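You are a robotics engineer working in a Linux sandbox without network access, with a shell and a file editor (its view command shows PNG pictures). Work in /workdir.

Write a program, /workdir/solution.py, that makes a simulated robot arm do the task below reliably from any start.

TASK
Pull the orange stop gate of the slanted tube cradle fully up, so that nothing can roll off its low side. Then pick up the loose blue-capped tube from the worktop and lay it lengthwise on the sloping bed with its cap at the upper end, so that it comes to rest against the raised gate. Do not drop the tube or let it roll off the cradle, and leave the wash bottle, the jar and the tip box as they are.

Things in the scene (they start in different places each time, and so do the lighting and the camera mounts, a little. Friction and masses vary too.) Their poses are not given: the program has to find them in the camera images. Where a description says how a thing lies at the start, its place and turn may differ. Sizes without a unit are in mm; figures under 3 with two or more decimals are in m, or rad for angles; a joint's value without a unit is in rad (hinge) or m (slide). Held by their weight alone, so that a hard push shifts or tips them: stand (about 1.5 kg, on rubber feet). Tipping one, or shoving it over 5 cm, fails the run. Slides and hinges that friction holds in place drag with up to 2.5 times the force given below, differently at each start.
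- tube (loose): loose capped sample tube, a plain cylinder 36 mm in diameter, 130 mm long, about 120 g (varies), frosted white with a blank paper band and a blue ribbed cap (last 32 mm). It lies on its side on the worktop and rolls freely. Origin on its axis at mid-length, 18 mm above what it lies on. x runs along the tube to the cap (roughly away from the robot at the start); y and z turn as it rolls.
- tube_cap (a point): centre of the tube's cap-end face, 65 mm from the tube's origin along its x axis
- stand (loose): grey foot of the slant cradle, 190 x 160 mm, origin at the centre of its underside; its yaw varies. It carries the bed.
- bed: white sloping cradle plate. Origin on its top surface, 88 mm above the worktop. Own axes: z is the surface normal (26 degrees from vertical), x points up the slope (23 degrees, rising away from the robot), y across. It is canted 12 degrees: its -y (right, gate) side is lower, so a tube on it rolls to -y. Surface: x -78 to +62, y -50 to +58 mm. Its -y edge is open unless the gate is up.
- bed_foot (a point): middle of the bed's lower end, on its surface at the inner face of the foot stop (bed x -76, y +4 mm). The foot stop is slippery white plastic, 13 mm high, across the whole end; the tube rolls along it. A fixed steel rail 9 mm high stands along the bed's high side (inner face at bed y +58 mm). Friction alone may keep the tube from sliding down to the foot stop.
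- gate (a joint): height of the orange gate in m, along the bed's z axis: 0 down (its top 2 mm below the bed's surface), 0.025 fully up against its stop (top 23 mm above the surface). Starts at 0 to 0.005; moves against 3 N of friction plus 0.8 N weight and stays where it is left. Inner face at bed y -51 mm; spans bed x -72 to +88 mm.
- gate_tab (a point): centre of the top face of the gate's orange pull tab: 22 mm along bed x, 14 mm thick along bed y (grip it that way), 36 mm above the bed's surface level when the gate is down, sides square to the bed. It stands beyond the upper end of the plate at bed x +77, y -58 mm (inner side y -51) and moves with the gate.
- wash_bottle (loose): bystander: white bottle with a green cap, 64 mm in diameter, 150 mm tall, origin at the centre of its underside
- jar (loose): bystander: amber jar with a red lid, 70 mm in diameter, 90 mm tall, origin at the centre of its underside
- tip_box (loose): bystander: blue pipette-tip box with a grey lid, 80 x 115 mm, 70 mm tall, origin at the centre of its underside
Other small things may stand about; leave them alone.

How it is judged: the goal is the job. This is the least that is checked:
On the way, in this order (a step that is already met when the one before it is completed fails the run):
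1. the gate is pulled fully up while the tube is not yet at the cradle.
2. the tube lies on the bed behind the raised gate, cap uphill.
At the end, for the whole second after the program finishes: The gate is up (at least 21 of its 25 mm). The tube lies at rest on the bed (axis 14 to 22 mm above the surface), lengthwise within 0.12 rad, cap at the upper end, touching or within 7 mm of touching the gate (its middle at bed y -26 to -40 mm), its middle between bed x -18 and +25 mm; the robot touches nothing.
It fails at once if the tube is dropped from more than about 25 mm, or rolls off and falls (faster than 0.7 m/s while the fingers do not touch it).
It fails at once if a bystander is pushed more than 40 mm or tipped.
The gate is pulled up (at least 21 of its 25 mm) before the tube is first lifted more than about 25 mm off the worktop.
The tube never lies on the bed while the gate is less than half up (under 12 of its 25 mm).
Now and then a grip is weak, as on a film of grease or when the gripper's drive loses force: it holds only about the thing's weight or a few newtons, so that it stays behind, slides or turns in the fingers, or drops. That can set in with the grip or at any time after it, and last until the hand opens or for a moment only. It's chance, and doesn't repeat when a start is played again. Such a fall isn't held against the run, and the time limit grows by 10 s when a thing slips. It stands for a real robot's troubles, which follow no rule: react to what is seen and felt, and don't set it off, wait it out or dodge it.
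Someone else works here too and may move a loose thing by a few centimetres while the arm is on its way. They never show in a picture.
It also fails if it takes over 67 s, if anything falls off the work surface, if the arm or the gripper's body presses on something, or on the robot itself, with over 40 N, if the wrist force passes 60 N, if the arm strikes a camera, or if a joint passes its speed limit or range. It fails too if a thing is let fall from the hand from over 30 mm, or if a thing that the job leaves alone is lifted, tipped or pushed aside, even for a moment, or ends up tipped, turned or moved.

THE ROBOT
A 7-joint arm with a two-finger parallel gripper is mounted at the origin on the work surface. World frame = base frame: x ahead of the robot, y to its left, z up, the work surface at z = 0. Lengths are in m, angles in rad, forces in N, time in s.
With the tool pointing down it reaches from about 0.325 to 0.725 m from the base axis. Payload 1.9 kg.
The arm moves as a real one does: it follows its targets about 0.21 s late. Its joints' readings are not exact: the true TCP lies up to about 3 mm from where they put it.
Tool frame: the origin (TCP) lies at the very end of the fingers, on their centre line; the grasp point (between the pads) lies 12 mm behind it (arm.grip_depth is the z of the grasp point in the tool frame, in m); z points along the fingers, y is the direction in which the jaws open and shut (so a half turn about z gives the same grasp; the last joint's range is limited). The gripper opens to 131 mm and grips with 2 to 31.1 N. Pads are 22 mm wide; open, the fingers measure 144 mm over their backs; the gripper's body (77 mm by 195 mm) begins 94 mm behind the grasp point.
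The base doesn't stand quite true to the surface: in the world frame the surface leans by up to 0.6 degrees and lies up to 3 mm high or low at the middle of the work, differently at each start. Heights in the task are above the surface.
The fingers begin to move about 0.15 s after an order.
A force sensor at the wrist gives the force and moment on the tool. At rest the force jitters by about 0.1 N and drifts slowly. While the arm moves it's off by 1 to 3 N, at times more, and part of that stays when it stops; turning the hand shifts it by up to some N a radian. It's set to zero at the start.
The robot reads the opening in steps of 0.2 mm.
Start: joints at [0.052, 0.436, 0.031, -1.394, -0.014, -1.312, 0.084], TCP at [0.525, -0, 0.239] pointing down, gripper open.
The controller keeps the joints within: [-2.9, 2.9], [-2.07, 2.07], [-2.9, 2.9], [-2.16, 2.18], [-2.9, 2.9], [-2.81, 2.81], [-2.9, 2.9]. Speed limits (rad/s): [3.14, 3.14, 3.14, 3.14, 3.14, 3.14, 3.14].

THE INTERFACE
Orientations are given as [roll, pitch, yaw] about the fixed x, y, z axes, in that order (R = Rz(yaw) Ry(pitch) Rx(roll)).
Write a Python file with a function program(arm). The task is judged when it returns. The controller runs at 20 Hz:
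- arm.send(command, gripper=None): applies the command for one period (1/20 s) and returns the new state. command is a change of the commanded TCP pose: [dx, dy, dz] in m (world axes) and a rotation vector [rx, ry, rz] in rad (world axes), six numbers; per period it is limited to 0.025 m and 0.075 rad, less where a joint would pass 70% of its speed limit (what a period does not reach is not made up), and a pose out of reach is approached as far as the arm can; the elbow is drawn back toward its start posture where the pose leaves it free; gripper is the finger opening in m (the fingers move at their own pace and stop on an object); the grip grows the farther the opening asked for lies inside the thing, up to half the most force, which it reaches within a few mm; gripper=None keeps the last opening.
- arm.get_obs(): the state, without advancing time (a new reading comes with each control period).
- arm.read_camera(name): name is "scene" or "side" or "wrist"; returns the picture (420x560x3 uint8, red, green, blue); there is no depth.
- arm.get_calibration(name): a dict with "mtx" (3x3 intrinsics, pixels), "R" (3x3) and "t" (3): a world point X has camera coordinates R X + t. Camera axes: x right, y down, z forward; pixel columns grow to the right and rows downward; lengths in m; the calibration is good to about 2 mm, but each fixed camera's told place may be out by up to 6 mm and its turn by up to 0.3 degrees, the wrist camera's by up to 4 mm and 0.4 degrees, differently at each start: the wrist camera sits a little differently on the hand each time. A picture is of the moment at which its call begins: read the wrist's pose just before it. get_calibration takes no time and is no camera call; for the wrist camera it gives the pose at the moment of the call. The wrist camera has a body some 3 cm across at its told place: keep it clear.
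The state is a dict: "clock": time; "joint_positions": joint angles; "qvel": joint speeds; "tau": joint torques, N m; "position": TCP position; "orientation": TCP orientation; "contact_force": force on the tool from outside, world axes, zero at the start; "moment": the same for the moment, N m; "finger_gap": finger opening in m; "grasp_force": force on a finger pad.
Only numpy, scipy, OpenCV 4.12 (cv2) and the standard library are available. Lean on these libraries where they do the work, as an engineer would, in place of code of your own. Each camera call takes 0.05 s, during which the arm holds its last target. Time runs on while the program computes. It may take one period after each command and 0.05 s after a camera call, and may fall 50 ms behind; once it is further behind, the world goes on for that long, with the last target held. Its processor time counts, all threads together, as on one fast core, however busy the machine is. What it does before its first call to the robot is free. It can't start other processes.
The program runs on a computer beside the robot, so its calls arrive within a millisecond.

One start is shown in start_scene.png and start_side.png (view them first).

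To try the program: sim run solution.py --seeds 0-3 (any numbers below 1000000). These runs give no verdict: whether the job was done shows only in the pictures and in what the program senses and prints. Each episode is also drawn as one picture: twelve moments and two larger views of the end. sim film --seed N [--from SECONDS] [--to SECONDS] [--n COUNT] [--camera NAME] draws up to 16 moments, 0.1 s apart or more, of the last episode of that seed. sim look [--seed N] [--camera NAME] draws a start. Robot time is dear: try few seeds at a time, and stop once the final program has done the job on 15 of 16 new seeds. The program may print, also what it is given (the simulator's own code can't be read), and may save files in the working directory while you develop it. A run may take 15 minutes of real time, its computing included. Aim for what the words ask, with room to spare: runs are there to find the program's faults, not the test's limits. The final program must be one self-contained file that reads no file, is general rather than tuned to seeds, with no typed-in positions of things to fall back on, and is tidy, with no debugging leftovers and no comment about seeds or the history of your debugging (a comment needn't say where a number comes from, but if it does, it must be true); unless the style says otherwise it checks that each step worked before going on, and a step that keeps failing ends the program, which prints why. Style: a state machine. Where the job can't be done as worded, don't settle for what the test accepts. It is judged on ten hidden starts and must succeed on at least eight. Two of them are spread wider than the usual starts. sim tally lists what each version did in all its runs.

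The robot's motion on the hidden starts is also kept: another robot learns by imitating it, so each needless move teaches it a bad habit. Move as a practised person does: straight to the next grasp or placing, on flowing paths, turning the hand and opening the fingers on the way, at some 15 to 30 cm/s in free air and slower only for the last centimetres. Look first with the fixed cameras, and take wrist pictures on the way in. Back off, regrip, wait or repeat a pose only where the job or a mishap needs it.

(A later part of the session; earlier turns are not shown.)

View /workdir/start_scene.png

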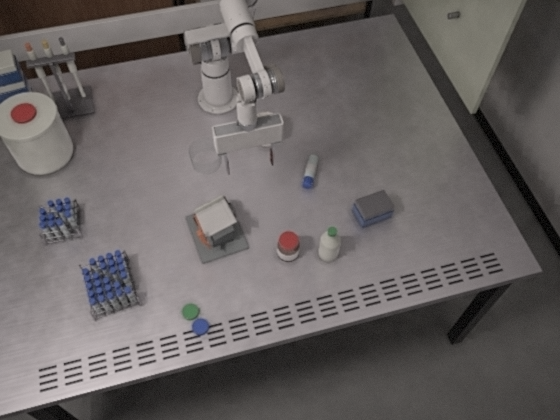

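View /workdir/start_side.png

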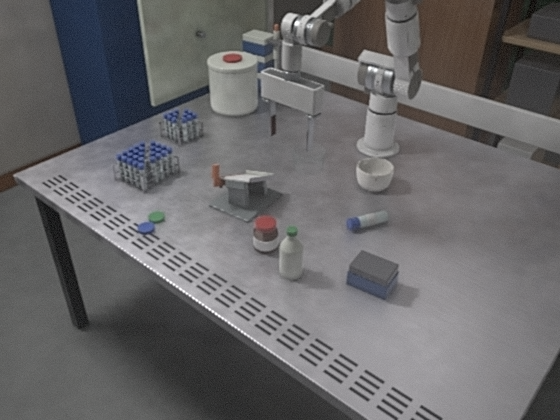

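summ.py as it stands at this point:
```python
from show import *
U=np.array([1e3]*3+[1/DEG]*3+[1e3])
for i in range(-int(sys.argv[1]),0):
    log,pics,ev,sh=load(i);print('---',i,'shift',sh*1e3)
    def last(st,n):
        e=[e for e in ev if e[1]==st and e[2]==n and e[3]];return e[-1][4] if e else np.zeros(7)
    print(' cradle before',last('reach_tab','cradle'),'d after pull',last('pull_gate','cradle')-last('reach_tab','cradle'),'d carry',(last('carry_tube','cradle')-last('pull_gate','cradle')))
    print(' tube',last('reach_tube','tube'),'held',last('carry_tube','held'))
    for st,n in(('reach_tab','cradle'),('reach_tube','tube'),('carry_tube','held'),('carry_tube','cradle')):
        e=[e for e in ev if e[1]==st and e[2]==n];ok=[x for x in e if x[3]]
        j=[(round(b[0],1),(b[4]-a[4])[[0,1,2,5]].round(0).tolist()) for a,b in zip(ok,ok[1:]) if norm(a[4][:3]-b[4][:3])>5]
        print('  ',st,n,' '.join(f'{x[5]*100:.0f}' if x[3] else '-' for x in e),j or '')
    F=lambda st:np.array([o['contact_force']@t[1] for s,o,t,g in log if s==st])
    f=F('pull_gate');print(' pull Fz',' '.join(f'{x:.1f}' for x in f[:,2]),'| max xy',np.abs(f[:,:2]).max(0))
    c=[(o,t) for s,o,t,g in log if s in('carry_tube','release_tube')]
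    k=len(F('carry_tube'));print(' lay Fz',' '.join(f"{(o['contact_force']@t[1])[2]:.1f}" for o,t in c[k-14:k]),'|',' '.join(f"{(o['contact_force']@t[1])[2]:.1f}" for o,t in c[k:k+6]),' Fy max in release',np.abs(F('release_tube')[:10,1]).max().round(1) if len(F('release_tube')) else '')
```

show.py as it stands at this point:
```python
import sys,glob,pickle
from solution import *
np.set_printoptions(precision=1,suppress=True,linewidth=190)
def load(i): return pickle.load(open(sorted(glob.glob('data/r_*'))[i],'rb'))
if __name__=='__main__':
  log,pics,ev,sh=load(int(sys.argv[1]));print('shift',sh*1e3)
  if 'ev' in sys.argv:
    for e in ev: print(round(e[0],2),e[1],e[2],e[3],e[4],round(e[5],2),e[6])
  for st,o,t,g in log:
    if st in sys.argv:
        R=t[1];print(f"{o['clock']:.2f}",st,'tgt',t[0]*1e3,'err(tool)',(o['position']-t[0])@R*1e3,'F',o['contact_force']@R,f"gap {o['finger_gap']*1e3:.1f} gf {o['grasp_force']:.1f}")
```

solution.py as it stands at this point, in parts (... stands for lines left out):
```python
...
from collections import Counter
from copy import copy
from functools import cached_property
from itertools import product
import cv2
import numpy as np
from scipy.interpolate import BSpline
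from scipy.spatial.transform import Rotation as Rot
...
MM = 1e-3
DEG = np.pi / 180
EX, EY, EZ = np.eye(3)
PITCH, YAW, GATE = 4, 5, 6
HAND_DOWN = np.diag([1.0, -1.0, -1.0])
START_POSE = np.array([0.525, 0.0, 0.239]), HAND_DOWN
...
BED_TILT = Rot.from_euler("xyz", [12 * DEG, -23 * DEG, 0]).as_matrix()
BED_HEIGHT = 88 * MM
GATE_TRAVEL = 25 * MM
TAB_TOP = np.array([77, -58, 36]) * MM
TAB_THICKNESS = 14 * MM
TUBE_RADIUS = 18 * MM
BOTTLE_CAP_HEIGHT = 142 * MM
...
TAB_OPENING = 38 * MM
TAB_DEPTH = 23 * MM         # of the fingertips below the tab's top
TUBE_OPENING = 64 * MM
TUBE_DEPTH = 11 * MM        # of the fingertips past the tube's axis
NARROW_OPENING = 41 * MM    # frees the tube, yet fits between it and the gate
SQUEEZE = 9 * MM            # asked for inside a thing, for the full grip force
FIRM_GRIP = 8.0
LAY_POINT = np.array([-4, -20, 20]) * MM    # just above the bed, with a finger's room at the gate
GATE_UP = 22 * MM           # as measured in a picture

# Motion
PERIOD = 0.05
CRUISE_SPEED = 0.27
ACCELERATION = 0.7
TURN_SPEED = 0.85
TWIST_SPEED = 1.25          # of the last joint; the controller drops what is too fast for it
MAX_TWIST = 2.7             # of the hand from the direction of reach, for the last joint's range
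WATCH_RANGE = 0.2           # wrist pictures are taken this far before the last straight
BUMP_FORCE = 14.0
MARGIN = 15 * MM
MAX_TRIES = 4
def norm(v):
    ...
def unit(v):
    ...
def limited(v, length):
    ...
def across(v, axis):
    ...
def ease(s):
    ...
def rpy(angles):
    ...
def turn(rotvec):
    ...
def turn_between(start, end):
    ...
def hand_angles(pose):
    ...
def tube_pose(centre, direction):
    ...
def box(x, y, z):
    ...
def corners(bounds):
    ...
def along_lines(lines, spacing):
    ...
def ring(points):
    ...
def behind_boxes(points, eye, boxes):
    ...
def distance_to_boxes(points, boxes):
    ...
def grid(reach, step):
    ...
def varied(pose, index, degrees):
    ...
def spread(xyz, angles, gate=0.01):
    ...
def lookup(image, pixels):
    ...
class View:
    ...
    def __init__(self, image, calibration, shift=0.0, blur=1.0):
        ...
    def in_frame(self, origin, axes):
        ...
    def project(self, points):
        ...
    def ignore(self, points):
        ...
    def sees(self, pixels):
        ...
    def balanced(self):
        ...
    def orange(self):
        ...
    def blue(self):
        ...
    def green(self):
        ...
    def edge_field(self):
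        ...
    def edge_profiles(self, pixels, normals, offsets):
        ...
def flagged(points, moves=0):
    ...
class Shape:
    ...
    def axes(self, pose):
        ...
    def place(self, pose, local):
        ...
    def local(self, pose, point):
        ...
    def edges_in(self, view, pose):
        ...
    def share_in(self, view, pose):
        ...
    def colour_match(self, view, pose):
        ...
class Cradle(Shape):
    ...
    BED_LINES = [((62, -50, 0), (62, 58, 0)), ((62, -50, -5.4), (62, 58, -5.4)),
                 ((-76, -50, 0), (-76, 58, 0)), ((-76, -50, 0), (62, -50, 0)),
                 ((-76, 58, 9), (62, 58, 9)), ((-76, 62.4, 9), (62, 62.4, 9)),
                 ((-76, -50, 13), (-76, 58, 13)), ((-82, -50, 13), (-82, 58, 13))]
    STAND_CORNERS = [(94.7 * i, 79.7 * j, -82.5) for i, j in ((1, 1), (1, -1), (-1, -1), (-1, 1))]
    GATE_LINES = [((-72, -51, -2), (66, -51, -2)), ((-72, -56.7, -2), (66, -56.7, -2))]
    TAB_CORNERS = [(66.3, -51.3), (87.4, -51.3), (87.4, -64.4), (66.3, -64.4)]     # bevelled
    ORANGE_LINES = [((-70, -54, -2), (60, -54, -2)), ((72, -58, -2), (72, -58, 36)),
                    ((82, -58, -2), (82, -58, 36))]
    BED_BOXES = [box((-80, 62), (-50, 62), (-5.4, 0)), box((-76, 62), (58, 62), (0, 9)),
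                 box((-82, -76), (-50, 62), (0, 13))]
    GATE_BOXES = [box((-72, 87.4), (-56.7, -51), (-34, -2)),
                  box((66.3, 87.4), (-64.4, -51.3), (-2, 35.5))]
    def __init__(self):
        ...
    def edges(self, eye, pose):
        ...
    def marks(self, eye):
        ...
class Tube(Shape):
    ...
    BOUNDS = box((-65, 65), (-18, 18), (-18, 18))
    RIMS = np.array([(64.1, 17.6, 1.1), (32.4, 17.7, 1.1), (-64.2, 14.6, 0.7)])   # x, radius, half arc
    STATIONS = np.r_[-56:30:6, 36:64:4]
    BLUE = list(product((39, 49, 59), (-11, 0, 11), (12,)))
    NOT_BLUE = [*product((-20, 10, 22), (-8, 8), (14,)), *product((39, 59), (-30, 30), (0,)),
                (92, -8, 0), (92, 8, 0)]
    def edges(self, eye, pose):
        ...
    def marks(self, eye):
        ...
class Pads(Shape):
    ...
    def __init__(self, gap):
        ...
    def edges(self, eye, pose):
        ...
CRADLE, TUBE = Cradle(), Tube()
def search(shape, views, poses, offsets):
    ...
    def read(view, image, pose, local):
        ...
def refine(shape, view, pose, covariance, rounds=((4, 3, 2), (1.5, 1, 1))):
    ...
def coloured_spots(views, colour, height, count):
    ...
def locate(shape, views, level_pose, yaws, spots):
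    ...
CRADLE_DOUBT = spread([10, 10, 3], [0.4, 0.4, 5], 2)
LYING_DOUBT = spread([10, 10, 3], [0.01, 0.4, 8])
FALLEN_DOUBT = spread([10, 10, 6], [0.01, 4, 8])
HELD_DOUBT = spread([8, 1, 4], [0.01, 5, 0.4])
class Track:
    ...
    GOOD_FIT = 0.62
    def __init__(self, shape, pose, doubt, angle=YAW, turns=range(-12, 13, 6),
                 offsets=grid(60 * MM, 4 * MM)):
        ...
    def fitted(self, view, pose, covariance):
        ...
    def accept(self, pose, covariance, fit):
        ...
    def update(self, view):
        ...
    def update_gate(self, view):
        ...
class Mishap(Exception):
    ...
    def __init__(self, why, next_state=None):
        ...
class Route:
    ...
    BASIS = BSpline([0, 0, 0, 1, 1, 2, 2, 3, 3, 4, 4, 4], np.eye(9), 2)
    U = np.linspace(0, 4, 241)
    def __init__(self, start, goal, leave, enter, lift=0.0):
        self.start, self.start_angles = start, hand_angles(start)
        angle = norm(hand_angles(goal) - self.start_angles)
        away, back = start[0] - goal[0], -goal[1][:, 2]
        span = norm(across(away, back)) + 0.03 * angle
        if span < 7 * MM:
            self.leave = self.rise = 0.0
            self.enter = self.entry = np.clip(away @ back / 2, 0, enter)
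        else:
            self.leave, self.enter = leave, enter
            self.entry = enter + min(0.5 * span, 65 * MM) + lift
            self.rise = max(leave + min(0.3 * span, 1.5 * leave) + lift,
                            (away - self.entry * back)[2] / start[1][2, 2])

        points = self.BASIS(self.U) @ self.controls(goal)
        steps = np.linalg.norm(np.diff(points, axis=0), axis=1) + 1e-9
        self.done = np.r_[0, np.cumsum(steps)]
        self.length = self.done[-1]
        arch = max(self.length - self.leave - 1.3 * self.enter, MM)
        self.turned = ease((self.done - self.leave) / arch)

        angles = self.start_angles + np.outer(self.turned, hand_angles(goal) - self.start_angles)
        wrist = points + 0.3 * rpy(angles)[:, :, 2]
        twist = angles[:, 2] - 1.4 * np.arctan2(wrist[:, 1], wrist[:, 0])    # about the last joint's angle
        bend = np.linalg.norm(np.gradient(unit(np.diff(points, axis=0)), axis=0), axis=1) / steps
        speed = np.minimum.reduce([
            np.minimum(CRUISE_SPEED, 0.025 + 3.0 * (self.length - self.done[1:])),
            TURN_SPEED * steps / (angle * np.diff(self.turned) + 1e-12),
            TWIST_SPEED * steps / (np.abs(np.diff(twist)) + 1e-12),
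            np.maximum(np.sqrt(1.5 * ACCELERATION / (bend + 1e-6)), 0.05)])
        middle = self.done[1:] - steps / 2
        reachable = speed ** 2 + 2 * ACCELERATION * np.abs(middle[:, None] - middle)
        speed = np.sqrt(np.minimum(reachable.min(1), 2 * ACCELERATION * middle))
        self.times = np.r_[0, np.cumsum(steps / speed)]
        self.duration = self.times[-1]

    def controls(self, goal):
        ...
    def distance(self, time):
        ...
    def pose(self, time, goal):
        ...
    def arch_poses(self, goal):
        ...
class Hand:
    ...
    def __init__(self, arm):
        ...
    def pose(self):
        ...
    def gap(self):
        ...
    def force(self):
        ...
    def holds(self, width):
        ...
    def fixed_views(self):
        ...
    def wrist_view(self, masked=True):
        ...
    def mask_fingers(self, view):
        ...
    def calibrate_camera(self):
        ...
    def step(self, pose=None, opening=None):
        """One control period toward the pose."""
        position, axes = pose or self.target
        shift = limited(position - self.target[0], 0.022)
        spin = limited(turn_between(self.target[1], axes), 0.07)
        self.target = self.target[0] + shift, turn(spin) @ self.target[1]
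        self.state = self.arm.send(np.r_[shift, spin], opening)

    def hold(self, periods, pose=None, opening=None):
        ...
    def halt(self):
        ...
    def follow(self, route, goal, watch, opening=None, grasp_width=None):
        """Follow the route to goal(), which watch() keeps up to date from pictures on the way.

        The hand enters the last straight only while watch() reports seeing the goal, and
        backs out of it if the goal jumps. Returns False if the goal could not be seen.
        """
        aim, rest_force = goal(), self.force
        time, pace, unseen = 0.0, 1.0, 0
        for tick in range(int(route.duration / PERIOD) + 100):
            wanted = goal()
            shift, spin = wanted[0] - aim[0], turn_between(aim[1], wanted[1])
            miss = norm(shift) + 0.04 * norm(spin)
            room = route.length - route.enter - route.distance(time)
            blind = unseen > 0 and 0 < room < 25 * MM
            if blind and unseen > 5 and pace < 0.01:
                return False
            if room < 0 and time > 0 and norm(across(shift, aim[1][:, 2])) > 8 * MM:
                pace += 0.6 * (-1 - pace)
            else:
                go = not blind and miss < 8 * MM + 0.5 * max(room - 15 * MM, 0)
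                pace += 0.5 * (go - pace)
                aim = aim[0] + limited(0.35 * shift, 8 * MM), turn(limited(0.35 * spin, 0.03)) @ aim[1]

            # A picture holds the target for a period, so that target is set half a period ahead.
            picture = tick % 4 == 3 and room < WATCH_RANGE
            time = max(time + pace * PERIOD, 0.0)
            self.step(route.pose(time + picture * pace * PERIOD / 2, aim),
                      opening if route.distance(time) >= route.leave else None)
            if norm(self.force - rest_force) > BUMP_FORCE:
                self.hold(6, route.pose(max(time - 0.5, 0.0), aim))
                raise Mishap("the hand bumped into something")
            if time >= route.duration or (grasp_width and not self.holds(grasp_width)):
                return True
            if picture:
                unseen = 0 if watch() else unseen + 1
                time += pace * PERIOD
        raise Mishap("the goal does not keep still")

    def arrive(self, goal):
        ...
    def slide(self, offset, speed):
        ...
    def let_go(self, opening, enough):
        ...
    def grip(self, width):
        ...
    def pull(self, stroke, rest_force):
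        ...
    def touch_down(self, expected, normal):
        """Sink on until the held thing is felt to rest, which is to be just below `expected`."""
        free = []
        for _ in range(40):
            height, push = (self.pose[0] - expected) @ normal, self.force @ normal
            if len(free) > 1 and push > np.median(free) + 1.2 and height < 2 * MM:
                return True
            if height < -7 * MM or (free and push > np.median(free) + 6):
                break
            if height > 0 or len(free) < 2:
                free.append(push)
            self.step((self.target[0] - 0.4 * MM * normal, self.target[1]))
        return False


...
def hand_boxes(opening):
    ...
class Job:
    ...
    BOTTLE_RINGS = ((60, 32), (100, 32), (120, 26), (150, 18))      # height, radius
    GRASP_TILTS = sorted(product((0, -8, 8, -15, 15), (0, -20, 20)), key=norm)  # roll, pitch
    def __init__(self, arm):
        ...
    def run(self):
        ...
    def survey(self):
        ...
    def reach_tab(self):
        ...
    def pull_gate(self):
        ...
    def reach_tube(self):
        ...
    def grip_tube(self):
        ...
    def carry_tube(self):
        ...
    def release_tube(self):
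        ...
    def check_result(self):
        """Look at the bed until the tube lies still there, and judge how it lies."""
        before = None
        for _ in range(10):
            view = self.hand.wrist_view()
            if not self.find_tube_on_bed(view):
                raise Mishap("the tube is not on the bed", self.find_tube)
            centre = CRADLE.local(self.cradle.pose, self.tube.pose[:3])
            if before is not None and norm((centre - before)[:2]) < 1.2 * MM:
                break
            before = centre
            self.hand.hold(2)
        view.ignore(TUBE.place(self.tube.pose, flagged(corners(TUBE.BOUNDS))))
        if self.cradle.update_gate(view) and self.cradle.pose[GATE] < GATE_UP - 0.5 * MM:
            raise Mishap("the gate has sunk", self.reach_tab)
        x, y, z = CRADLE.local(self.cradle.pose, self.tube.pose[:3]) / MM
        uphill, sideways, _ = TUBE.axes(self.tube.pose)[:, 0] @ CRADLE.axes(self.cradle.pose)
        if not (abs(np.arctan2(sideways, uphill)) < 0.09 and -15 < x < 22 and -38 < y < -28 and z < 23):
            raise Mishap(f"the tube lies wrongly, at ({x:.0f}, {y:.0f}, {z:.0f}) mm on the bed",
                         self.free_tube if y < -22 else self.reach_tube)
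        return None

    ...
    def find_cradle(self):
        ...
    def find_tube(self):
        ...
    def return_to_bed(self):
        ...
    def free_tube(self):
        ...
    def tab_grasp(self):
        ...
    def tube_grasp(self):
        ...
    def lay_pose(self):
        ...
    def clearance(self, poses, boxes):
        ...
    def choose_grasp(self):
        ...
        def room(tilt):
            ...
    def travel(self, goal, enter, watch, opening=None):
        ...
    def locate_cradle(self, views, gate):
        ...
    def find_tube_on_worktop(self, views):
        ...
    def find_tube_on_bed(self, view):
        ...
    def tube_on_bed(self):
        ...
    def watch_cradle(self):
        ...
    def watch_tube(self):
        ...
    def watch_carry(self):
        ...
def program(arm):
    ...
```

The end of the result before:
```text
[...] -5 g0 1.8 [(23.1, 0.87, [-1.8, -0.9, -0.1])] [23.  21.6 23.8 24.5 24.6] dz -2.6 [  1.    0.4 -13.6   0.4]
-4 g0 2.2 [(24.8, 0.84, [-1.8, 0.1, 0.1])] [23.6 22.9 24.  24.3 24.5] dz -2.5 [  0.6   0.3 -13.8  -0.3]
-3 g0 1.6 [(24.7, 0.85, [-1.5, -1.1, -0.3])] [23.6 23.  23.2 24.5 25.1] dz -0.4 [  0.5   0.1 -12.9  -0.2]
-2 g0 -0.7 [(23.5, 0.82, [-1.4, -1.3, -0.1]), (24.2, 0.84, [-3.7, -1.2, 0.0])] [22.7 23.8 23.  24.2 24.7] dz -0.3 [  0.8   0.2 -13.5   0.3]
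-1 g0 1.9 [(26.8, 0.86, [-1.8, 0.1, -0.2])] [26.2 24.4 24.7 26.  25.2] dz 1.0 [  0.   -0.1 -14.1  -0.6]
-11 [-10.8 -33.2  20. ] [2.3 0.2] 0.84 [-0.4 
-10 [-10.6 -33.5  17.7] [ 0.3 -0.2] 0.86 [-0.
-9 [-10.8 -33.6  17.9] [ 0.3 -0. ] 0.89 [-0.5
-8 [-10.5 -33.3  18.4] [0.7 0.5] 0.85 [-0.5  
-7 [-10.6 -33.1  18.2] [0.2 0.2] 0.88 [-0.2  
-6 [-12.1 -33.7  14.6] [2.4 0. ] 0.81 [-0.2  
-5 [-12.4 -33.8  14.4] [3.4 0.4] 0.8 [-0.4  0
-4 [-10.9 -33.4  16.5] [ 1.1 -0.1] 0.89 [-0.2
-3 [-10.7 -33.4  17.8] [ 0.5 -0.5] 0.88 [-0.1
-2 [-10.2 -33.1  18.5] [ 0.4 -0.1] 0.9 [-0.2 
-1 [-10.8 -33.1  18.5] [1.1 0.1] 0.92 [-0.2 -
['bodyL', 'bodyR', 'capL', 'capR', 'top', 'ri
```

```bash
cd /workdir; sim run harness.py --seeds 22,25,30,31,32,33 | grep -v drawn; python3 summ.py 6
```

```text
seed 22: ran (14.05 s, 0.15 s of it while the program computed)
  peaks (forces smoothed over 0.04 s; joint_speed as a share of its limit): {'wrist_N': 10.69, 'joint_speed': 0.5}
  printed:
    gate True 23.3 0.85; gate True 24.4 0.87; Done: the tube rests against the raised gate, cap uphill.
    tube on bed [-10.5 -33.3  18.3] angle 0.012 fit 0.91 tilt [0. 0.]
    survey@0.0 reach_tab@0.3 pull_gate@2.2 reach_tube@4.0 grip_tube@7.4 carry_tube@7.8 release_tube@11.4 check_result@12.5 end 12.7
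    data/r_1799222770535.pk
seed 25: ran (13.94 s, 0.19 s of it while the program computed)
  peaks (forces smoothed over 0.04 s; joint_speed as a share of its limit): {'wrist_N': 10.97, 'joint_speed': 0.52}
  printed:
    gate True 22.8 0.85; gate True 25.6 0.86; Done: the tube rests against the raised gate, cap uphill.
    tube on bed [-10.3 -33.2  18. ] angle 0.009 fit 0.91 tilt [0. 0.]
    survey@0.0 reach_tab@0.3 pull_gate@2.3 reach_tube@4.3 grip_tube@7.4 carry_tube@7.8 release_tube@11.3 check_result@12.4 end 12.6
    data/r_1799222769883.pk
seed 30: ran (13.22 s, 0.17 s of it while the program computed)
  peaks (forces smoothed over 0.04 s; joint_speed as a share of its limit): {'wrist_N': 10.48, 'joint_speed': 0.47}
  printed:
    gate True 25.0 0.85; gate True 22.3 0.83; Done: the tube rests against the raised gate, cap uphill.
    tube on bed [-10.4 -32.6  18.9] angle 0.014 fit 0.9 tilt [0. 0.]
    survey@0.0 reach_tab@0.3 pull_gate@2.5 reach_tube@4.2 grip_tube@7.1 carry_tube@7.5 release_tube@10.5 check_result@11.5 end 11.9
    data/r_1799222777978.pk
seed 31: ran (13.24 s, 0.19 s of it while the program computed)
  peaks (forces smoothed over 0.04 s; joint_speed as a share of its limit): {'wrist_N': 10.3, 'joint_speed': 0.28}; upsets: ['tube was moved 18 mm at 0.8 s']
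  printed:
    gate True 24.2 0.85; gate True 24.5 0.88; Done: the tube rests against the raised gate, cap uphill.
    tube on bed [-10.2 -33.   19.7] angle 0.008 fit 0.92 tilt [0. 0.]
    survey@0.0 reach_tab@0.3 pull_gate@2.6 reach_tube@4.4 grip_tube@7.1 carry_tube@7.5 release_tube@10.5 check_result@11.5 end 11.9
    data/r_1799222772172.pk
seed 32: ran (14.8 s, 0.15 s of it while the program computed)
  peaks (forces smoothed over 0.04 s; joint_speed as a share of its limit): {'wrist_N': 7.89, 'joint_speed': 0.23}
  printed:
    gate True 25.1 0.86; gate True 25.1 0.87; Done: the tube rests against the raised gate, cap uphill.
    tube on bed [-12.2 -33.6  14.9] angle 0.065 fit 0.82 tilt [0. 0.]
    survey@0.0 reach_tab@0.3 pull_gate@2.7 reach_tube@4.5 grip_tube@8.0 carry_tube@8.3 release_tube@12.1 check_result@13.1 end 13.4
    data/r_1799222788696.pk
seed 33: ran (12.67 s, 0.22 s of it while the program computed)
  peaks (forces smoothed over 0.04 s; joint_speed as a share of its limit): {'wrist_N': 5.71, 'joint_speed': 0.34}; upsets: ['tube was moved 18 mm at 5.4 s']
  printed:
    gate True 24.9 0.88; gate True 25.6 0.92; Done: the tube rests against the raised gate, cap uphill.
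    tube on bed [ -9.9 -33.3  19.6] angle 0.002 fit 0.92 tilt [0. 0.]
    survey@0.0 reach_tab@0.4 pull_gate@2.2 reach_tube@4.0 grip_tube@6.8 carry_tube@7.2 release_tube@10.1 check_result@11.1 end 11.3
    data/r_1799222787716.pk
6 run
--- -6 shift [0.1 1.3 0.7]
 cradle before [ 482.4 -157.5   89.8   -0.     0.2   -5.1    0. ] d after pull [-1.6 -1.3 -0.  -0.  -0.  -0.1 22.8] d carry [-0.5  0.1  0.4 -0.2  0.1  0.2  2. ]
 tube [375.2 199.   19.2   0.    0.9 -34.    0. ] held [  0.4  -0.1 -12.   -0.    0.5   0.1   0. ]
   reach_tab cradle 87 86 81 85 82 
   reach_tube tube 88 92 85 87 87 
   carry_tube held 83 81 83 84 83 86 
   carry_tube cradle - 89 91 89 78 87 
 pull Fz -0.1 -0.4 0.1 -0.2 0.2 -0.1 -1.2 -2.5 -3.0 -3.8 -3.9 -2.1 0.9 6.2 8.2 8.1 8.4 8.1 8.2 7.4 7.8 7.8 8.0 8.2 7.7 7.7 7.9 7.8 7.4 7.8 7.7 7.6 8.8 9.7 9.9 9.9 9.3 -1.1 -1.1 | max xy [5.5 2.4]
 lay Fz 0.1 0.4 0.4 0.5 0.1 1.2 0.9 1.5 1.2 1.2 1.0 1.0 0.9 -1.7 | -5.1 -8.2 -6.4 -0.4 -0.2 -0.4  Fy max in release 1.4
--- -5 shift [-0.2 -1.9 -0.6]
 cradle before [ 474.5 -141.7   86.7   -0.2    0.1    6.5    1.6] d after pull [-1.4 -0.6 -0.2  0.  -0.1 -0.  21.7] d carry [-0.2  0.4  0.7  0.   0.1  0.2  1.8]
 tube [573.4 249.5  15.9   0.    0.3 -38.4   0. ] held [  0.7  -0.  -11.1  -0.    0.4  -0.    0. ]
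   reach_tab cradle 85 82 86 87 88 
   reach_tube tube 89 89 88 85 82 
   carry_tube held 83 82 81 81 85 84 
   carry_tube cradle - 84 85 89 82 85 
 pull Fz 0.5 0.4 0.3 0.4 0.2 1.0 1.1 1.1 0.5 0.3 -0.0 1.5 4.9 7.0 8.1 8.3 8.4 8.1 8.4 8.7 9.1 8.7 9.0 8.0 8.2 7.5 7.4 7.8 8.8 9.7 10.1 9.8 10.0 0.1 -0.6 | max xy [5.3 2.3]
 lay Fz 0.9 -0.2 0.8 1.7 1.3 1.7 1.4 1.5 1.4 0.9 1.2 0.7 0.4 -1.8 | -4.8 -5.8 -6.2 0.2 0.7 0.4  Fy max in release 1.2
--- -4 shift [-3.4 -3.8  1.5]
 cradle before [ 571.1 -224.4   86.5   -0.2   -0.4   -1.3    2.1] d after pull [-1.5 -2.4 -0.2 -0.   0.1 -0.1 22. ] d carry [ 0.1 -0.   0.5 -0.1 -0.3 -0.4  0.6]
 tube [481.1  47.2  16.6   0.    0.4  36.7   0. ] held [  0.5   0.5 -12.   -0.    0.2   0.3   0. ]
   reach_tab cradle - 83 79 81 78 87 
   reach_tube tube 88 90 88 85 84 85 
   carry_tube held 79 79 83 81 82 84 
   carry_tube cradle - - 89 87 87 87 
 pull Fz -0.8 -0.5 -0.6 -0.7 -0.7 -0.5 -1.5 -2.1 -2.7 -3.1 -3.4 -2.4 -0.3 3.8 6.9 7.2 6.4 7.3 7.4 6.3 7.0 6.3 6.4 6.3 6.7 6.9 6.5 6.7 6.9 7.0 7.8 7.9 8.3 8.2 1.2 -1.4 | max xy [6.1 1.8]
 lay Fz 0.9 0.9 1.2 0.6 0.8 0.3 0.0 0.3 0.6 0.1 0.5 -0.2 0.0 -2.0 | -4.0 -4.6 -4.3 0.4 -0.5 -0.9  Fy max in release 1.2
--- -3 shift [ 0.4 -1.1 -1.3]
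 cradle before [ 555.2 -216.5   86.7    0.4   -0.7    3.9    1.6] d after pull [-1.9 -1.6  0.1 -0.2  0.1 -0.  23.4] d carry [-0.3 -0.7 -0.  -0.3  0.2 -0.3 -0.6]
 tube [501.2  78.1  14.7   0.   -0.1 -19.9   0. ] held [  0.2   0.3 -12.8   0.    0.5   0.3   0. ]
   reach_tab cradle 77 82 78 82 80 84 
   reach_tube tube 93 90 88 89 80 79 
   carry_tube held 85 82 86 86 87 
   carry_tube cradle - - 85 80 80 
 pull Fz 0.5 0.3 -0.1 0.1 -0.4 -2.0 -1.6 -2.7 -3.1 -3.4 -3.4 -2.2 0.2 4.0 6.8 7.4 6.5 7.5 7.5 7.1 7.4 7.5 7.4 7.1 7.0 7.2 7.1 6.9 8.7 9.6 9.6 9.7 1.6 -1.1 | max xy [5.2 3. ]
 lay Fz 1.0 0.9 1.5 0.6 1.5 1.5 0.0 0.1 0.2 0.7 0.7 0.8 0.6 -1.5 | -4.0 -5.0 -5.0 -0.6 0.5 0.8  Fy max in release 1.0
--- -2 shift [-4.8 -1.1 -0.3]
 cradle before [652.5 -79.8  86.9   0.1   0.3  -9.7   1.7] d after pull [-1.4 -0.7  0.4 -0.1  0.1 -0.4 23.1] d carry [-0.4 -0.4 -0.3 -0.1 -0.2 -0.5 -0.2]
 tube [453.1 156.2  18.4   0.    0.4 -14.    0. ] held [  0.1   0.3 -11.   -0.   -0.9   0.4   0. ]
   reach_tab cradle 77 75 79 78 86 
   reach_tube tube 85 92 63 88 82 80 [(5.6, [18.0, 3.0, -0.0, -0.0])]
   carry_tube held 81 82 80 80 84 80 
   carry_tube cradle - 78 83 88 89 87 
 pull Fz 0.3 -0.1 0.1 -0.0 -0.1 -1.3 -1.1 -2.2 -2.1 -2.6 -3.1 -2.6 0.2 4.4 5.1 5.4 4.4 4.5 4.2 4.1 5.2 4.5 4.0 3.7 4.6 4.5 4.5 5.1 5.8 6.1 5.7 4.7 0.6 0.2 | max xy [2.2 0.9]
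 lay Fz 2.2 2.1 2.2 2.4 1.3 1.6 2.0 1.8 1.4 1.2 1.4 0.9 0.4 -0.4 | -1.4 -2.0 -1.7 0.9 0.3 0.7  Fy max in release 0.8
--- -1 shift [-1.5 -0.5  2.3]
 cradle before [ 579.4 -261.8   89.5   -0.2   -0.3   -7.4    2.6] d after pull [-1.7 -0.1  0.4  0.1  0.1 -0.2 22.5] d carry [-0.8 -0.3 -0.8  0.1 -0.1 -0.3 -1.4]
 tube [471.8 201.7  17.5  -0.    0.2  19.6   0. ] held [  0.3   0.5 -11.6   0.    0.6   0.1   0. ]
   reach_tab cradle 76 78 79 73 84 88 
   reach_tube tube 82 74 75 82 84 80 
   carry_tube held 82 82 83 87 81 82 
   carry_tube cradle - - 77 73 85 84 
 pull Fz 0.2 0.3 -0.2 0.3 0.0 -0.0 -0.7 -1.3 -2.1 -2.6 -2.8 -1.2 1.0 4.6 5.3 5.4 5.0 6.4 5.9 5.0 5.4 4.8 5.4 5.2 4.5 5.0 5.0 5.1 5.2 6.2 7.7 7.9 7.8 7.0 0.3 -1.0 | max xy [1.8 2.1]
 lay Fz 1.6 1.6 2.0 1.9 1.0 1.3 1.2 1.3 1.1 1.1 0.8 1.1 1.1 -0.4 | -2.9 -4.1 -5.4 -0.7 0.3 -0.3  Fy max in release 1.4
```

```bash
cd /workdir; python3 - <<'E'
from show import *
import subprocess
a=[]
for r in (-3,-1,-2):
    log,pics,ev,sh=load(r);a+= [f'{r},{len(pics)-2},190,60']
for r in (-3,-1,-2):
    log,pics,ev,sh=load(r);a+= [f'{r},{len(pics)-2},190,170']
subprocess.run(['python3','zoom.py']+a)
E
python3 show.py -6 carry_tube release_tube check_result| tail -45
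```

View /workdir/m.png

```text
10.14 carry_tube tgt [ 451.2 -180.1  140.7] err(tool) [ -9.7 -47.8 -18.8] F [-0.  -1.5  3.3] gap 35.7 gf 15.5
10.19 carry_tube tgt [ 456.6 -184.8  130.3] err(tool) [ -8.5 -42.1 -25.6] F [0.3 2.  3.1] gap 35.7 gf 15.5
10.29 carry_tube tgt [ 460.6 -185.2  121.3] err(tool) [ -5.5 -24.9 -24.5] F [-0.2  0.1  1.1] gap 35.7 gf 15.5
10.34 carry_tube tgt [ 462.7 -184.3  116.2] err(tool) [ -4.7 -18.5 -24.4] F [-0.2 -0.6  2.7] gap 35.7 gf 15.5
10.39 carry_tube tgt [ 464.5 -183.4  111.9] err(tool) [ -3.4 -13.4 -23.6] F [-0.3  1.5  1.4] gap 35.7 gf 15.5
10.44 carry_tube tgt [ 466.8 -182.4  106.4] err(tool) [ -2.8 -10.  -23.6] F [-0.9  1.   0.7] gap 35.7 gf 15.5
10.54 carry_tube tgt [ 468.6 -181.5  102. ] err(tool) [ -2.   -6.8 -17.1] F [-1.4  1.3  1.2] gap 35.7 gf 15.5
10.59 carry_tube tgt [ 469.6 -181.    99.6] err(tool) [ -1.7  -6.2 -15. ] F [-1.4  1.3  0.6] gap 35.7 gf 15.5
10.64 carry_tube tgt [ 470.5 -180.6   97.5] err(tool) [ -0.8  -5.3 -13.3] F [-0.2  0.1  0.1] gap 35.7 gf 15.5
10.69 carry_tube tgt [ 471.6 -180.1   94.9] err(tool) [ -0.2  -4.7 -12.5] F [-0.8  0.4  0.4] gap 35.7 gf 15.5
10.79 carry_tube tgt [ 472.5 -179.7   92.8] err(tool) [-0.6 -4.6 -8.4] F [-0.4 -0.3  0.4] gap 35.7 gf 15.5
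10.84 carry_tube tgt [ 472.9 -179.5   91.8] err(tool) [-0.8 -4.5 -7.1] F [0.6 0.4 0.5] gap 35.7 gf 15.5
10.89 carry_tube tgt [ 473.1 -179.4   91.4] err(tool) [-0.7 -4.3 -5.4] F [-0.2  0.5  0.1] gap 35.7 gf 15.5
10.94 carry_tube tgt [ 473.2 -179.4   91.1] err(tool) [-0.8 -4.2 -4. ] F [0.2 0.2 1.2] gap 35.7 gf 15.5
10.99 carry_tube tgt [ 473.4 -179.3   90.7] err(tool) [-1.  -4.2 -3. ] F [-0.7  0.3  0.9] gap 35.7 gf 15.5
11.04 carry_tube tgt [ 473.6 -179.2   90.3] err(tool) [-1.  -4.1 -2.4] F [-0.8  0.6  1.5] gap 35.7 gf 15.5
11.09 carry_tube tgt [ 473.7 -179.2   90. ] err(tool) [-0.9 -4.  -2. ] F [-0.8  0.4  1.2] gap 35.7 gf 15.5
11.14 carry_tube tgt [ 473.9 -179.1   89.6] err(tool) [-0.9 -4.  -1.7] F [-0.6  0.1  1.2] gap 35.7 gf 15.5
11.19 carry_tube tgt [ 474.  -179.    89.2] err(tool) [-0.9 -4.  -1.5] F [-0.3  0.5  1. ] gap 35.7 gf 15.5
11.24 carry_tube tgt [ 474.2 -179.    88.9] err(tool) [-0.9 -4.1 -1.4] F [-0.3  0.1  1. ] gap 35.7 gf 15.5
11.29 carry_tube tgt [ 474.3 -178.9   88.5] err(tool) [-0.9 -4.  -1.3] F [-0.8  0.   0.9] gap 35.7 gf 15.5
11.34 carry_tube tgt [ 474.5 -178.8   88.2] err(tool) [-0.9 -3.9 -1.6] F [-0.7 -0.6 -1.7] gap 35.7 gf 15.5
11.39 release_tube tgt [ 473.1 -175.2   90. ] err(tool) [0. 0. 0.] F [-0.9 -1.3 -5.1] gap 35.7 gf 15.5
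11.44 release_tube tgt [ 473.1 -175.2   90. ] err(tool) [0.  0.  0.1] F [-0.7 -1.4 -8.2] gap 35.7 gf 15.5
11.49 release_tube tgt [ 473.1 -175.2   90. ] err(tool) [ 0. -0.  0.] F [-0.5 -0.3 -6.4] gap 35.7 gf 15.5
11.54 release_tube tgt [ 473.1 -175.2   90. ] err(tool) [-0.2 -0.8  0.7] F [ 0.5  0.9 -0.4] gap 38.7 gf 0.4
11.59 release_tube tgt [ 472.8 -175.3   90.6] err(tool) [-1.2 -2.2  2. ] F [-0.1  0.1 -0.2] gap 40.2 gf 0.2
11.64 release_tube tgt [ 472.  -175.7   92.4] err(tool) [-1.4 -2.9  3.8] F [-0.4 -0.1 -0.4] gap 40.8 gf 0.1
11.69 release_tube tgt [ 470.8 -176.2   95.2] err(tool) [-1.2 -3.3  6.5] F [-0.2  0.2  0.2] gap 41.0 gf 0.1
11.74 release_tube tgt [ 469.2 -176.9   98.9] err(tool) [-1.  -3.7  9.7] F [0.5 0.4 0.2] gap 41.0 gf 0.1
11.79 release_tube tgt [ 467.3 -177.7  103.2] err(tool) [-1.  -4.  12.8] F [-0.7 -0.3 -0.3] gap 41.0 gf 0.1
11.84 release_tube tgt [ 465.2 -178.6  108.1] err(tool) [-0.8 -4.4 15.7] F [-0.3 -0.4  0.3] gap 41.0 gf 0.1
11.89 release_tube tgt [ 462.9 -179.6  113.3] err(tool) [-0.6 -4.8 18.3] F [0.3 0.7 0.3] gap 41.0 gf 0.1
11.94 release_tube tgt [ 460.5 -180.7  118.8] err(tool) [-0.9 -4.8 20.3] F [ 0.8 -1.   0.9] gap 41.0 gf 0.0
11.99 release_tube tgt [ 458.1 -181.7  124.4] err(tool) [-1.2 -4.7 21.8] F [ 1.5 -1.5 -0.5] gap 41.0 gf 0.0
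12.04 release_tube tgt [ 455.7 -182.7  129.9] err(tool) [-1.2 -4.6 22.7] F [-0.  -0.3  0.7] gap 41.0 gf 0.0
12.09 release_tube tgt [ 453.4 -183.7  135.2] err(tool) [-0.9 -4.4 22.9] F [0.3 0.3 0.5] gap 41.0 gf 0.0
12.14 release_tube tgt [ 451.3 -184.7  140. ] err(tool) [-0.7 -4.3 22.5] F [-0.   0.   0.4] gap 41.0 gf 0.0
12.19 release_tube tgt [ 449.4 -185.5  144.4] err(tool) [-0.6 -4.1 21.5] F [ 0.8 -0.7  0.1] gap 41.0 gf 0.0
12.24 release_tube tgt [ 447.8 -186.2  148. ] err(tool) [-0.5 -4.1 19.9] F [-1.1 -0.7 -1.7] gap 41.0 gf 0.0
12.29 release_tube tgt [ 446.6 -186.7  150.8] err(tool) [-0.5 -4.  17.7] F [-0.7 -0.2 -0.2] gap 41.0 gf 0.0
12.34 release_tube tgt [ 445.8 -187.   152.6] err(tool) [-0.5 -3.9 14.8] F [-0.   0.6  0.1] gap 41.0 gf 0.0
12.39 release_tube tgt [ 445.5 -187.2  153.2] err(tool) [-0.5 -3.9 11.3] F [ 0.7 -0.   0.5] gap 41.0 gf 0.0
12.49 check_result tgt [ 445.5 -187.2  153.2] err(tool) [-0.6 -3.9  5.5] F [ 0.4  0.  -0.2] gap 41.0 gf 0.0
12.54 check_result tgt [ 445.5 -187.2  153.2] err(tool) [-0.8 -3.9  3.8] F [ 0.2  0.1 -0.3] gap 41.0 gf 0.0
```

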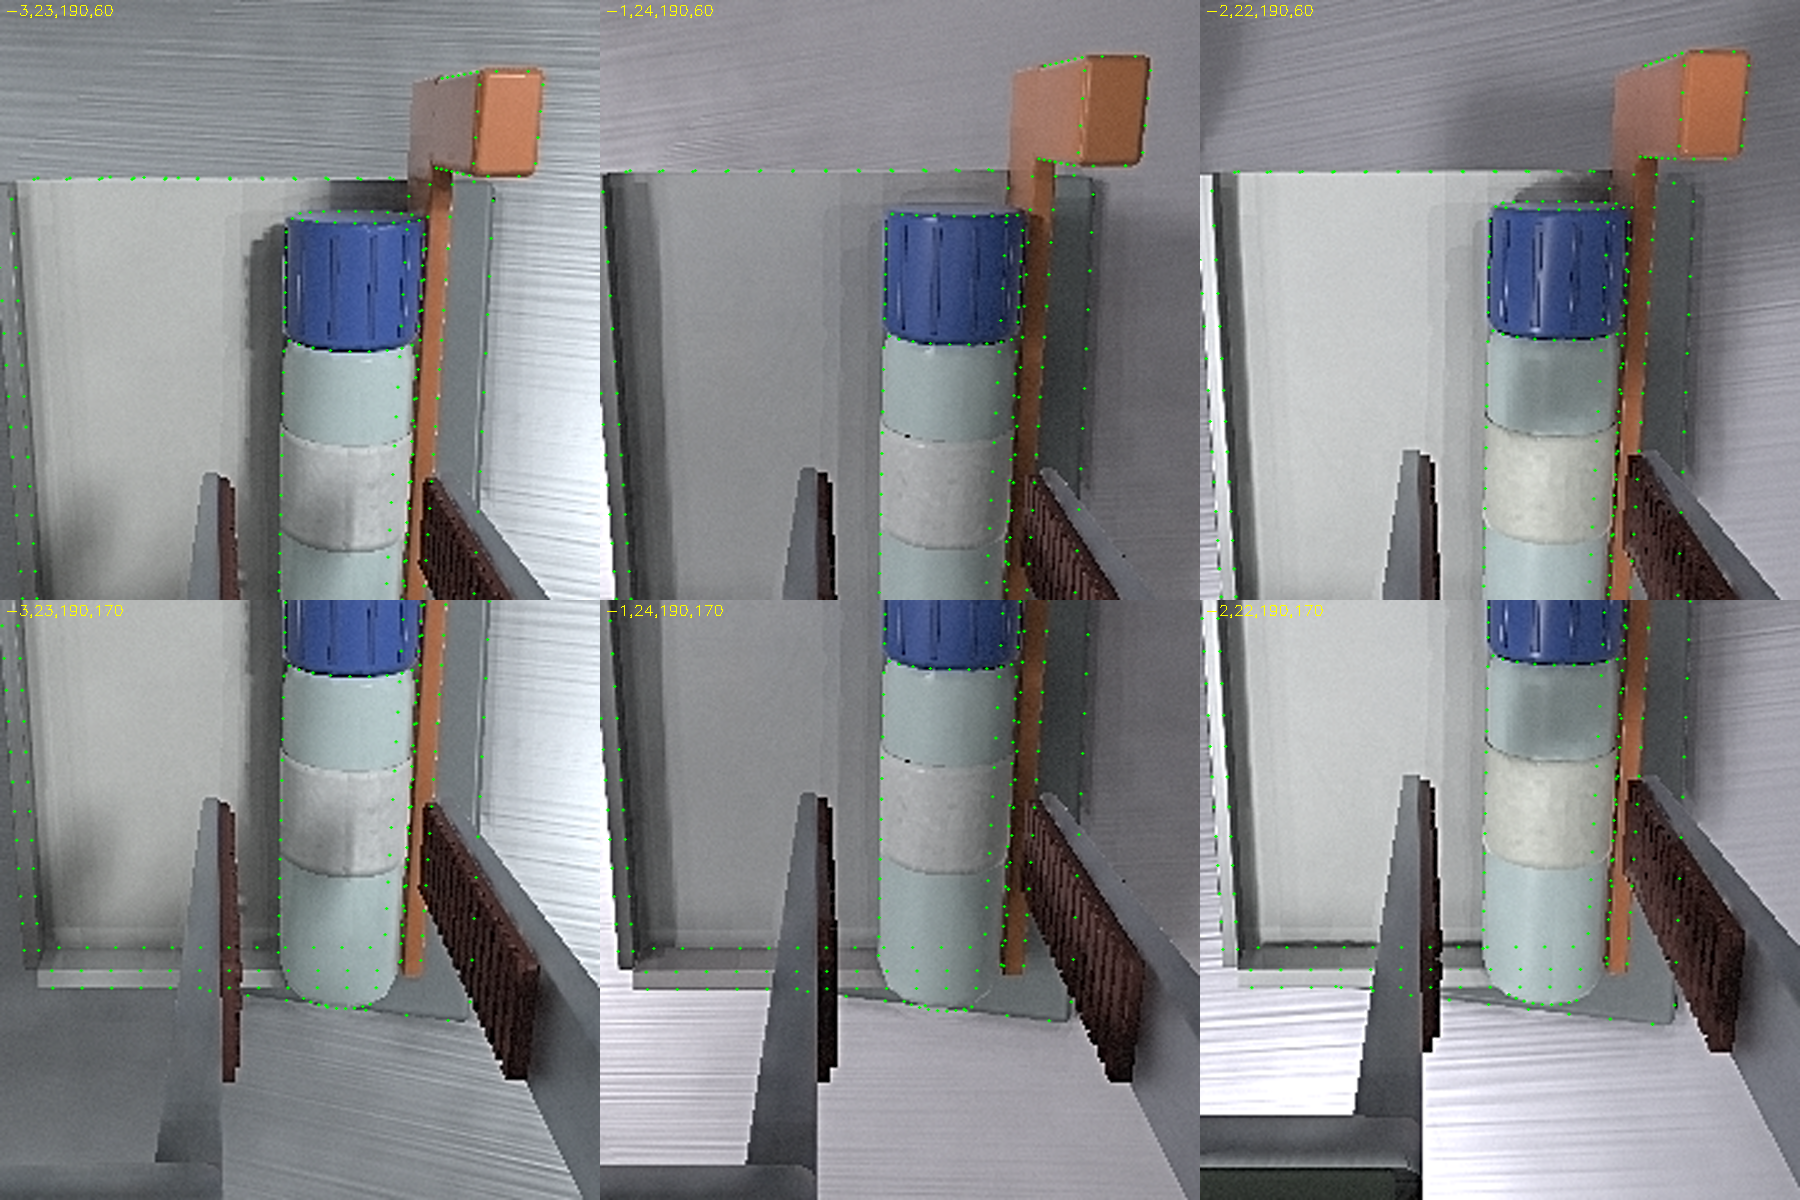

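```bash
cd /workdir; python3 - <<'E'
from show import *
from scipy.optimize import least_squares
P=[];R=[];Q=[];dts=[]
for r in range(-17,0):
  for st,o,t,g in load(r)[0]:
    P.append(o['position']);R.append(rpy(o['orientation']));Q.append(o['joint_positions']);dts.append(o['clock'])
P,R,Q,T=map(np.array,(P,R,Q,dts));A=Rot.from_matrix(R@HAND_DOWN).as_euler('xyz')
dq=Q[3:]-Q[:-3];dt=T[3:]-T[:-3];m=(dt>0)&(dt<.3)&(np.abs(dq[:,6])/dt>.7)
print('max rates',(np.abs(dq[m])/dt[m,None]).max(0).round(2).tolist())
def est(x):
    w=P-x[0]*R[:,:,2];e=-x[3]*A[:,2]+x[1]*np.arctan2(w[:,1],w[:,0])+x[2]*A[:,0];return (e[3:]-e[:-3])[m]
for x in([.3,1.4,0,1],least_squares(lambda x:est(x)-dq[m,6],[.3,1.4,0,1]).x,[.3,1.5,-1,1]):
    print(np.round(x,2).tolist(),np.percentile(dq[m,6]/est(x),[1,10,50,90,99]).round(2).tolist())
log=load(-6)[0];pt=None
for st,o,t,g in log:
    if st=='carry_tube' and 8.7<o['clock']<10.3: print(f"{o['clock']:.2f} {norm(t[0]-pt[0])*1e3:.1f}",np.array2string(o['qvel'],precision=2))
    pt=t
E
```

```text
max rates [0.93, 0.58, 0.41, 0.72, 0.73, 0.82, 1.69]
[0.3, 1.4, 0.0, 1.0] [0.76, 0.87, 1.04, 1.22, 1.63]
[0.56, 1.25, 0.65, 0.86] [0.87, 0.92, 0.99, 1.12, 1.44]
[0.3, 1.5, -1.0, 1.0] [0.66, 0.72, 0.85, 1.01, 1.22]
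8.74 13.5 [-0.22 -0.48 -0.18 -0.13 -0.1  -0.11 -0.62]
8.79 13.0 [-0.26 -0.46 -0.19 -0.17 -0.09 -0.03 -0.71]
8.84 12.3 [-0.3  -0.44 -0.2  -0.18 -0.07  0.01 -0.79]
8.89 11.7 [-0.33 -0.41 -0.2  -0.2  -0.04  0.1  -0.85]
8.94 11.3 [-0.35 -0.37 -0.21 -0.21 -0.01  0.16 -0.9 ]
8.99 10.9 [-0.37 -0.33 -0.2  -0.21  0.    0.2  -0.95]
9.04 10.5 [-0.4  -0.29 -0.2  -0.2   0.07  0.23 -1.  ]
9.09 10.2 [-0.41 -0.25 -0.2  -0.2   0.12  0.25 -1.04]
9.14 10.0 [-0.43 -0.22 -0.19 -0.18  0.16  0.27 -1.08]
9.19 9.8 [-0.45 -0.19 -0.19 -0.16  0.21  0.27 -1.13]
9.24 9.6 [-0.47 -0.15 -0.18 -0.14  0.27  0.27 -1.17]
9.29 9.5 [-0.5  -0.12 -0.18 -0.12  0.32  0.26 -1.22]
9.34 9.5 [-0.52 -0.09 -0.16 -0.1   0.37  0.25 -1.27]
9.39 9.4 [-0.55 -0.06 -0.15 -0.07  0.43  0.23 -1.32]
9.44 14.2 [-0.59 -0.03 -0.13 -0.04  0.5   0.21 -1.41]
9.54 14.5 [-0.59  0.01 -0.11 -0.    0.49  0.13 -1.33]
9.59 9.9 [-0.62  0.04 -0.06  0.05  0.6   0.02 -1.41]
9.64 10.1 [-0.71  0.14 -0.06  0.13  0.6   0.01 -1.46]
9.69 15.8 [-0.75  0.17 -0.03  0.18  0.64 -0.07 -1.53]
9.79 16.9 [-0.75  0.22 -0.01  0.19  0.57 -0.09 -1.4 ]
9.84 12.2 [-0.76  0.2   0.03  0.2   0.67 -0.14 -1.46]
9.89 13.2 [-0.86  0.26  0.04  0.22  0.65 -0.11 -1.51]
9.94 20.2 [-0.91  0.31  0.08  0.24  0.68 -0.16 -1.57]
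10.04 20.1 [-0.89  0.4   0.11  0.28  0.56 -0.12 -1.37]
10.09 11.8 [-0.86  0.38  0.16  0.3   0.58 -0.18 -1.31]
10.14 10.2 [-0.84  0.48  0.18  0.33  0.51 -0.07 -1.19]
10.19 12.7 [-0.76  0.49  0.2   0.28  0.44 -0.03 -1.03]
10.29 9.9 [-0.49  0.43  0.2   0.17  0.3   0.07 -0.66]
```

```bash
cd /workdir; python3 - <<'E'
s=open('solution.py').read()
def rep(a,b,n=1):
    global s
    assert s.count(a)==n,(a,s.count(a))
    s=s.replace(a,b)
rep('''            # A picture holds the target for a period, so that target is set half a period ahead.
            picture = tick % 4 == 3 and room < WATCH_RANGE
''','')
rep('''            self.step(route.pose(time + picture * pace * PERIOD / 2, aim),
                      opening if route.distance(time) >= route.leave else None)''','''            self.step(route.pose(time, aim), opening if route.distance(time) >= route.leave else None)''')
rep('''            if picture:
                unseen = 0 if watch() else unseen + 1
                time += pace * PERIOD
''','''            if tick % 4 == 3 and room < WATCH_RANGE:
                unseen = 0 if watch() else unseen + 1
''')
rep("0.025 + 3.0 * (self.length","0.028 + 3.6 * (self.length")
rep("self.target[0], 0.022)","self.target[0], 0.018)");rep("axes), 0.07)","axes), 0.05)")
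rep("0.4 * MM * normal","0.3 * MM * normal");rep("[-4, -20, 20]) * MM ","[-4, -20, 19.5]) * MM")
rep("GATE_UP - 0.5 * MM","GATE_UP - 1.5 * MM")
open('solution.py','w').write(s)
E
cat > faults.py <<'E'
import types,numpy as np
H=types.ModuleType('H');exec(open('harness.py').read(),H.__dict__)
sol=H.sol;MM=1e-3
def spoof(r):
    send=r.arm.send
    class A:
        def __getattr__(s,n,a=r.arm): return getattr(a,n)
        def send(s,c,g=None):
            o=dict(send(c,g))
            if r.greasy and o['finger_gap']<r.greasy+1*MM: o['grasp_force']=15.5
            return o
    r.greasy=0;r.arm=A()
def make(kind):
    S=dict(n=0,t=None,last=None)
    def fault(r,c,g):
        if g is not None: S['last']=g
        o=r.arm.get_obs();z=o['position'][2];j=r.job
        def burst(cond,n=6,w=.042):
            if S['t'] is None and cond: S['t']=0;print('FAULT',kind,round(o['clock'],2),o['position'].round(3))
            if S['t'] is not None and S['t']<=n:
                S['t']+=1;return w if S['t']<=n else S['last']
            return g
        left=lambda:np.linalg.norm(j.lay_pose()[0]-o['position'])
        carry=r.st=='carry_tube' and j.held
        if kind=='gate':
            if r.st=='pull_gate' and S['n']==0:
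                if g is not None and g<.01: g=.0137;r.greasy=.014
                elif g is not None: S['n']=1;r.greasy=0
        if kind=='stay': g=burst(carry,7)
        if kind=='mid': g=burst(carry and z>.07)
        if kind=='far': g=burst(carry and left()<.17)
        if kind=='bed': g=burst(carry and left()<.045)
        if kind=='foot':
            if S['n']==0: sol.LAY_POINT=np.array([-24,-22,30])*MM;S['n']=1
            if r.st=='release_tube': sol.LAY_POINT=np.array([-4,-20,19.5])*MM
        if kind=='high':
            if S['n']==0: sol.LAY_POINT=np.array([-4,-20,19.5])*MM;S['n']=1
        if kind=='shift':
            if r.st=='reach_tab' and S['n']==0 and np.linalg.norm(j.tab_grasp()[0]-o['position'])<.13: j.cradle.pose=j.cradle.pose+[.03,-.025,0,0,0,.1,0];S['n']=1
            if r.st=='reach_tube' and S['n']==1: j.tube.pose=j.tube.pose+[-.06,.07,0,0,0,.5,0];S['n']=2
            if r.st=='grip_tube' and S['n']==2: j.cradle.pose=j.cradle.pose+[-.03,.035,0,0,0,-.12,0];S['n']=3
        if kind=='turn':
            if S['n']==0:
                f=j.tube_grasp;j.tube_grasp=lambda:(f()[0]+.012*f()[1][:,0]+.003*f()[1][:,2],f()[1]);S['n']=1
            g=burst(carry and z>.06,3,.0355)
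        return c,g
    return fault
def go(arm,kind):
    sol.LAY_POINT=np.array([-4,-20,19.5])*MM;print('==',kind);H.run(arm,make(kind),lambda r,s:spoof(r))
E
for k in gate stay mid far bed foot shift turn; do printf "exec(open('faults.py').read())\ndef program(arm): go(arm,'$k')\n" > f_$k.py; done
i=40; for k in gate stay mid shift; do sim run f_$k.py --seeds $i; i=$((i+1)); done
```

```text
seed 40: ran (13.61 s, 0.16 s of it while the program computed)
  peaks (forces smoothed over 0.04 s; joint_speed as a share of its limit): {'wrist_N': 9.31, 'joint_speed': 0.25}
  printed:
    == gate
    gate True 22.3 0.7; gate True 24.5 0.9; Done: the tube rests against the raised gate, cap uphill.
    tube on bed [-12.  -33.2  15.5] angle 0.055 fit 0.83 tilt [0. 0.]
    survey@0.0 reach_tab@0.3 pull_gate@2.4 reach_tube@4.3 grip_tube@7.4 carry_tube@7.8 release_tube@11.0 check_result@12.1 end 12.3
    data/r_1799222902158.pk
seed 40 drawn, picture: /workdir/pics/film_31_40.png
1 run
seed 41: ran (15.32 s, 0.17 s of it while the program computed)
  peaks (forces smoothed over 0.04 s; joint_speed as a share of its limit): {'wrist_N': 10.75, 'joint_speed': 0.38}; upsets: ['tube was moved 15 mm at 5.4 s']
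  printed:
    == stay
    gate True 24.6 0.88; FAULT stay 7.72 [0.418 0.264 0.007]
    carry_tube: the tube slipped out of the fingers; trying again.
    gate True 24.7 0.86; Done: the tube rests against the raised gate, cap uphill.
    tube on bed [-11.4 -33.5  15.7] angle 0.036 fit 0.87 tilt [0. 0.]
    survey@0.0 reach_tab@0.3 pull_gate@2.3 reach_tube@4.2 grip_tube@7.3 carry_tube@7.7 find_tube@8.3 reach_tube@8.7 grip_tube@8.9 carry_tube@9.3 release_tube@12.7 check_result@13.8 end 14.0
    data/r_1799222919291.pk
seed 41 drawn, picture: /workdir/pics/film_32_41.png
1 run
seed 42: ran (20.97 s, 0.37 s of it while the program computed)
  peaks (forces smoothed over 0.04 s; joint_speed as a share of its limit): {'wrist_N': 10.09, 'joint_speed': 0.41}
  printed:
    == mid
    gate True 23.0 0.83; FAULT mid 9.55 [0.475 0.252 0.071]
    carry_tube: the tube slipped out of the fingers; trying again.
    gate True 23.7 0.85; Done: the tube rests against the raised gate, cap uphill.
    tube on bed [-10.7 -33.4  16.2] angle 0.011 fit 0.88 tilt [0. 0.]
    survey@0.0 reach_tab@0.3 pull_gate@2.9 reach_tube@4.8 grip_tube@8.6 carry_tube@8.9 find_tube@10.1 reach_tube@12.5 grip_tube@14.7 carry_tube@15.1 release_tube@18.4 check_result@19.4 end 19.6
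    data/r_1799222943155.pk
seed 42 drawn, picture: /workdir/pics/film_33_42.png
1 run
seed 43: ran (18.42 s, 0.42 s of it while the program computed)
  peaks (forces smoothed over 0.04 s; joint_speed as a share of its limit): {'wrist_N': 6.04, 'joint_speed': 0.45}
  printed:
    == shift
    gate True 23.0 0.9; reach_tube: the tube is not where it was; trying again.
    gate True 24.6 0.86; Done: the tube rests against the raised gate, cap uphill.
    tube on bed [-10.2 -33.   20.5] angle 0.019 fit 0.88 tilt [0. 0.]
    survey@0.0 reach_tab@0.4 pull_gate@3.0 reach_tube@4.8 find_tube@8.6 reach_tube@9.1 grip_tube@11.2 carry_tube@11.6 release_tube@15.8 check_result@16.9 end 17.1
    data/r_1799222973481.pk
seed 43 drawn, picture: /workdir/pics/film_34_43.png
1 run
```

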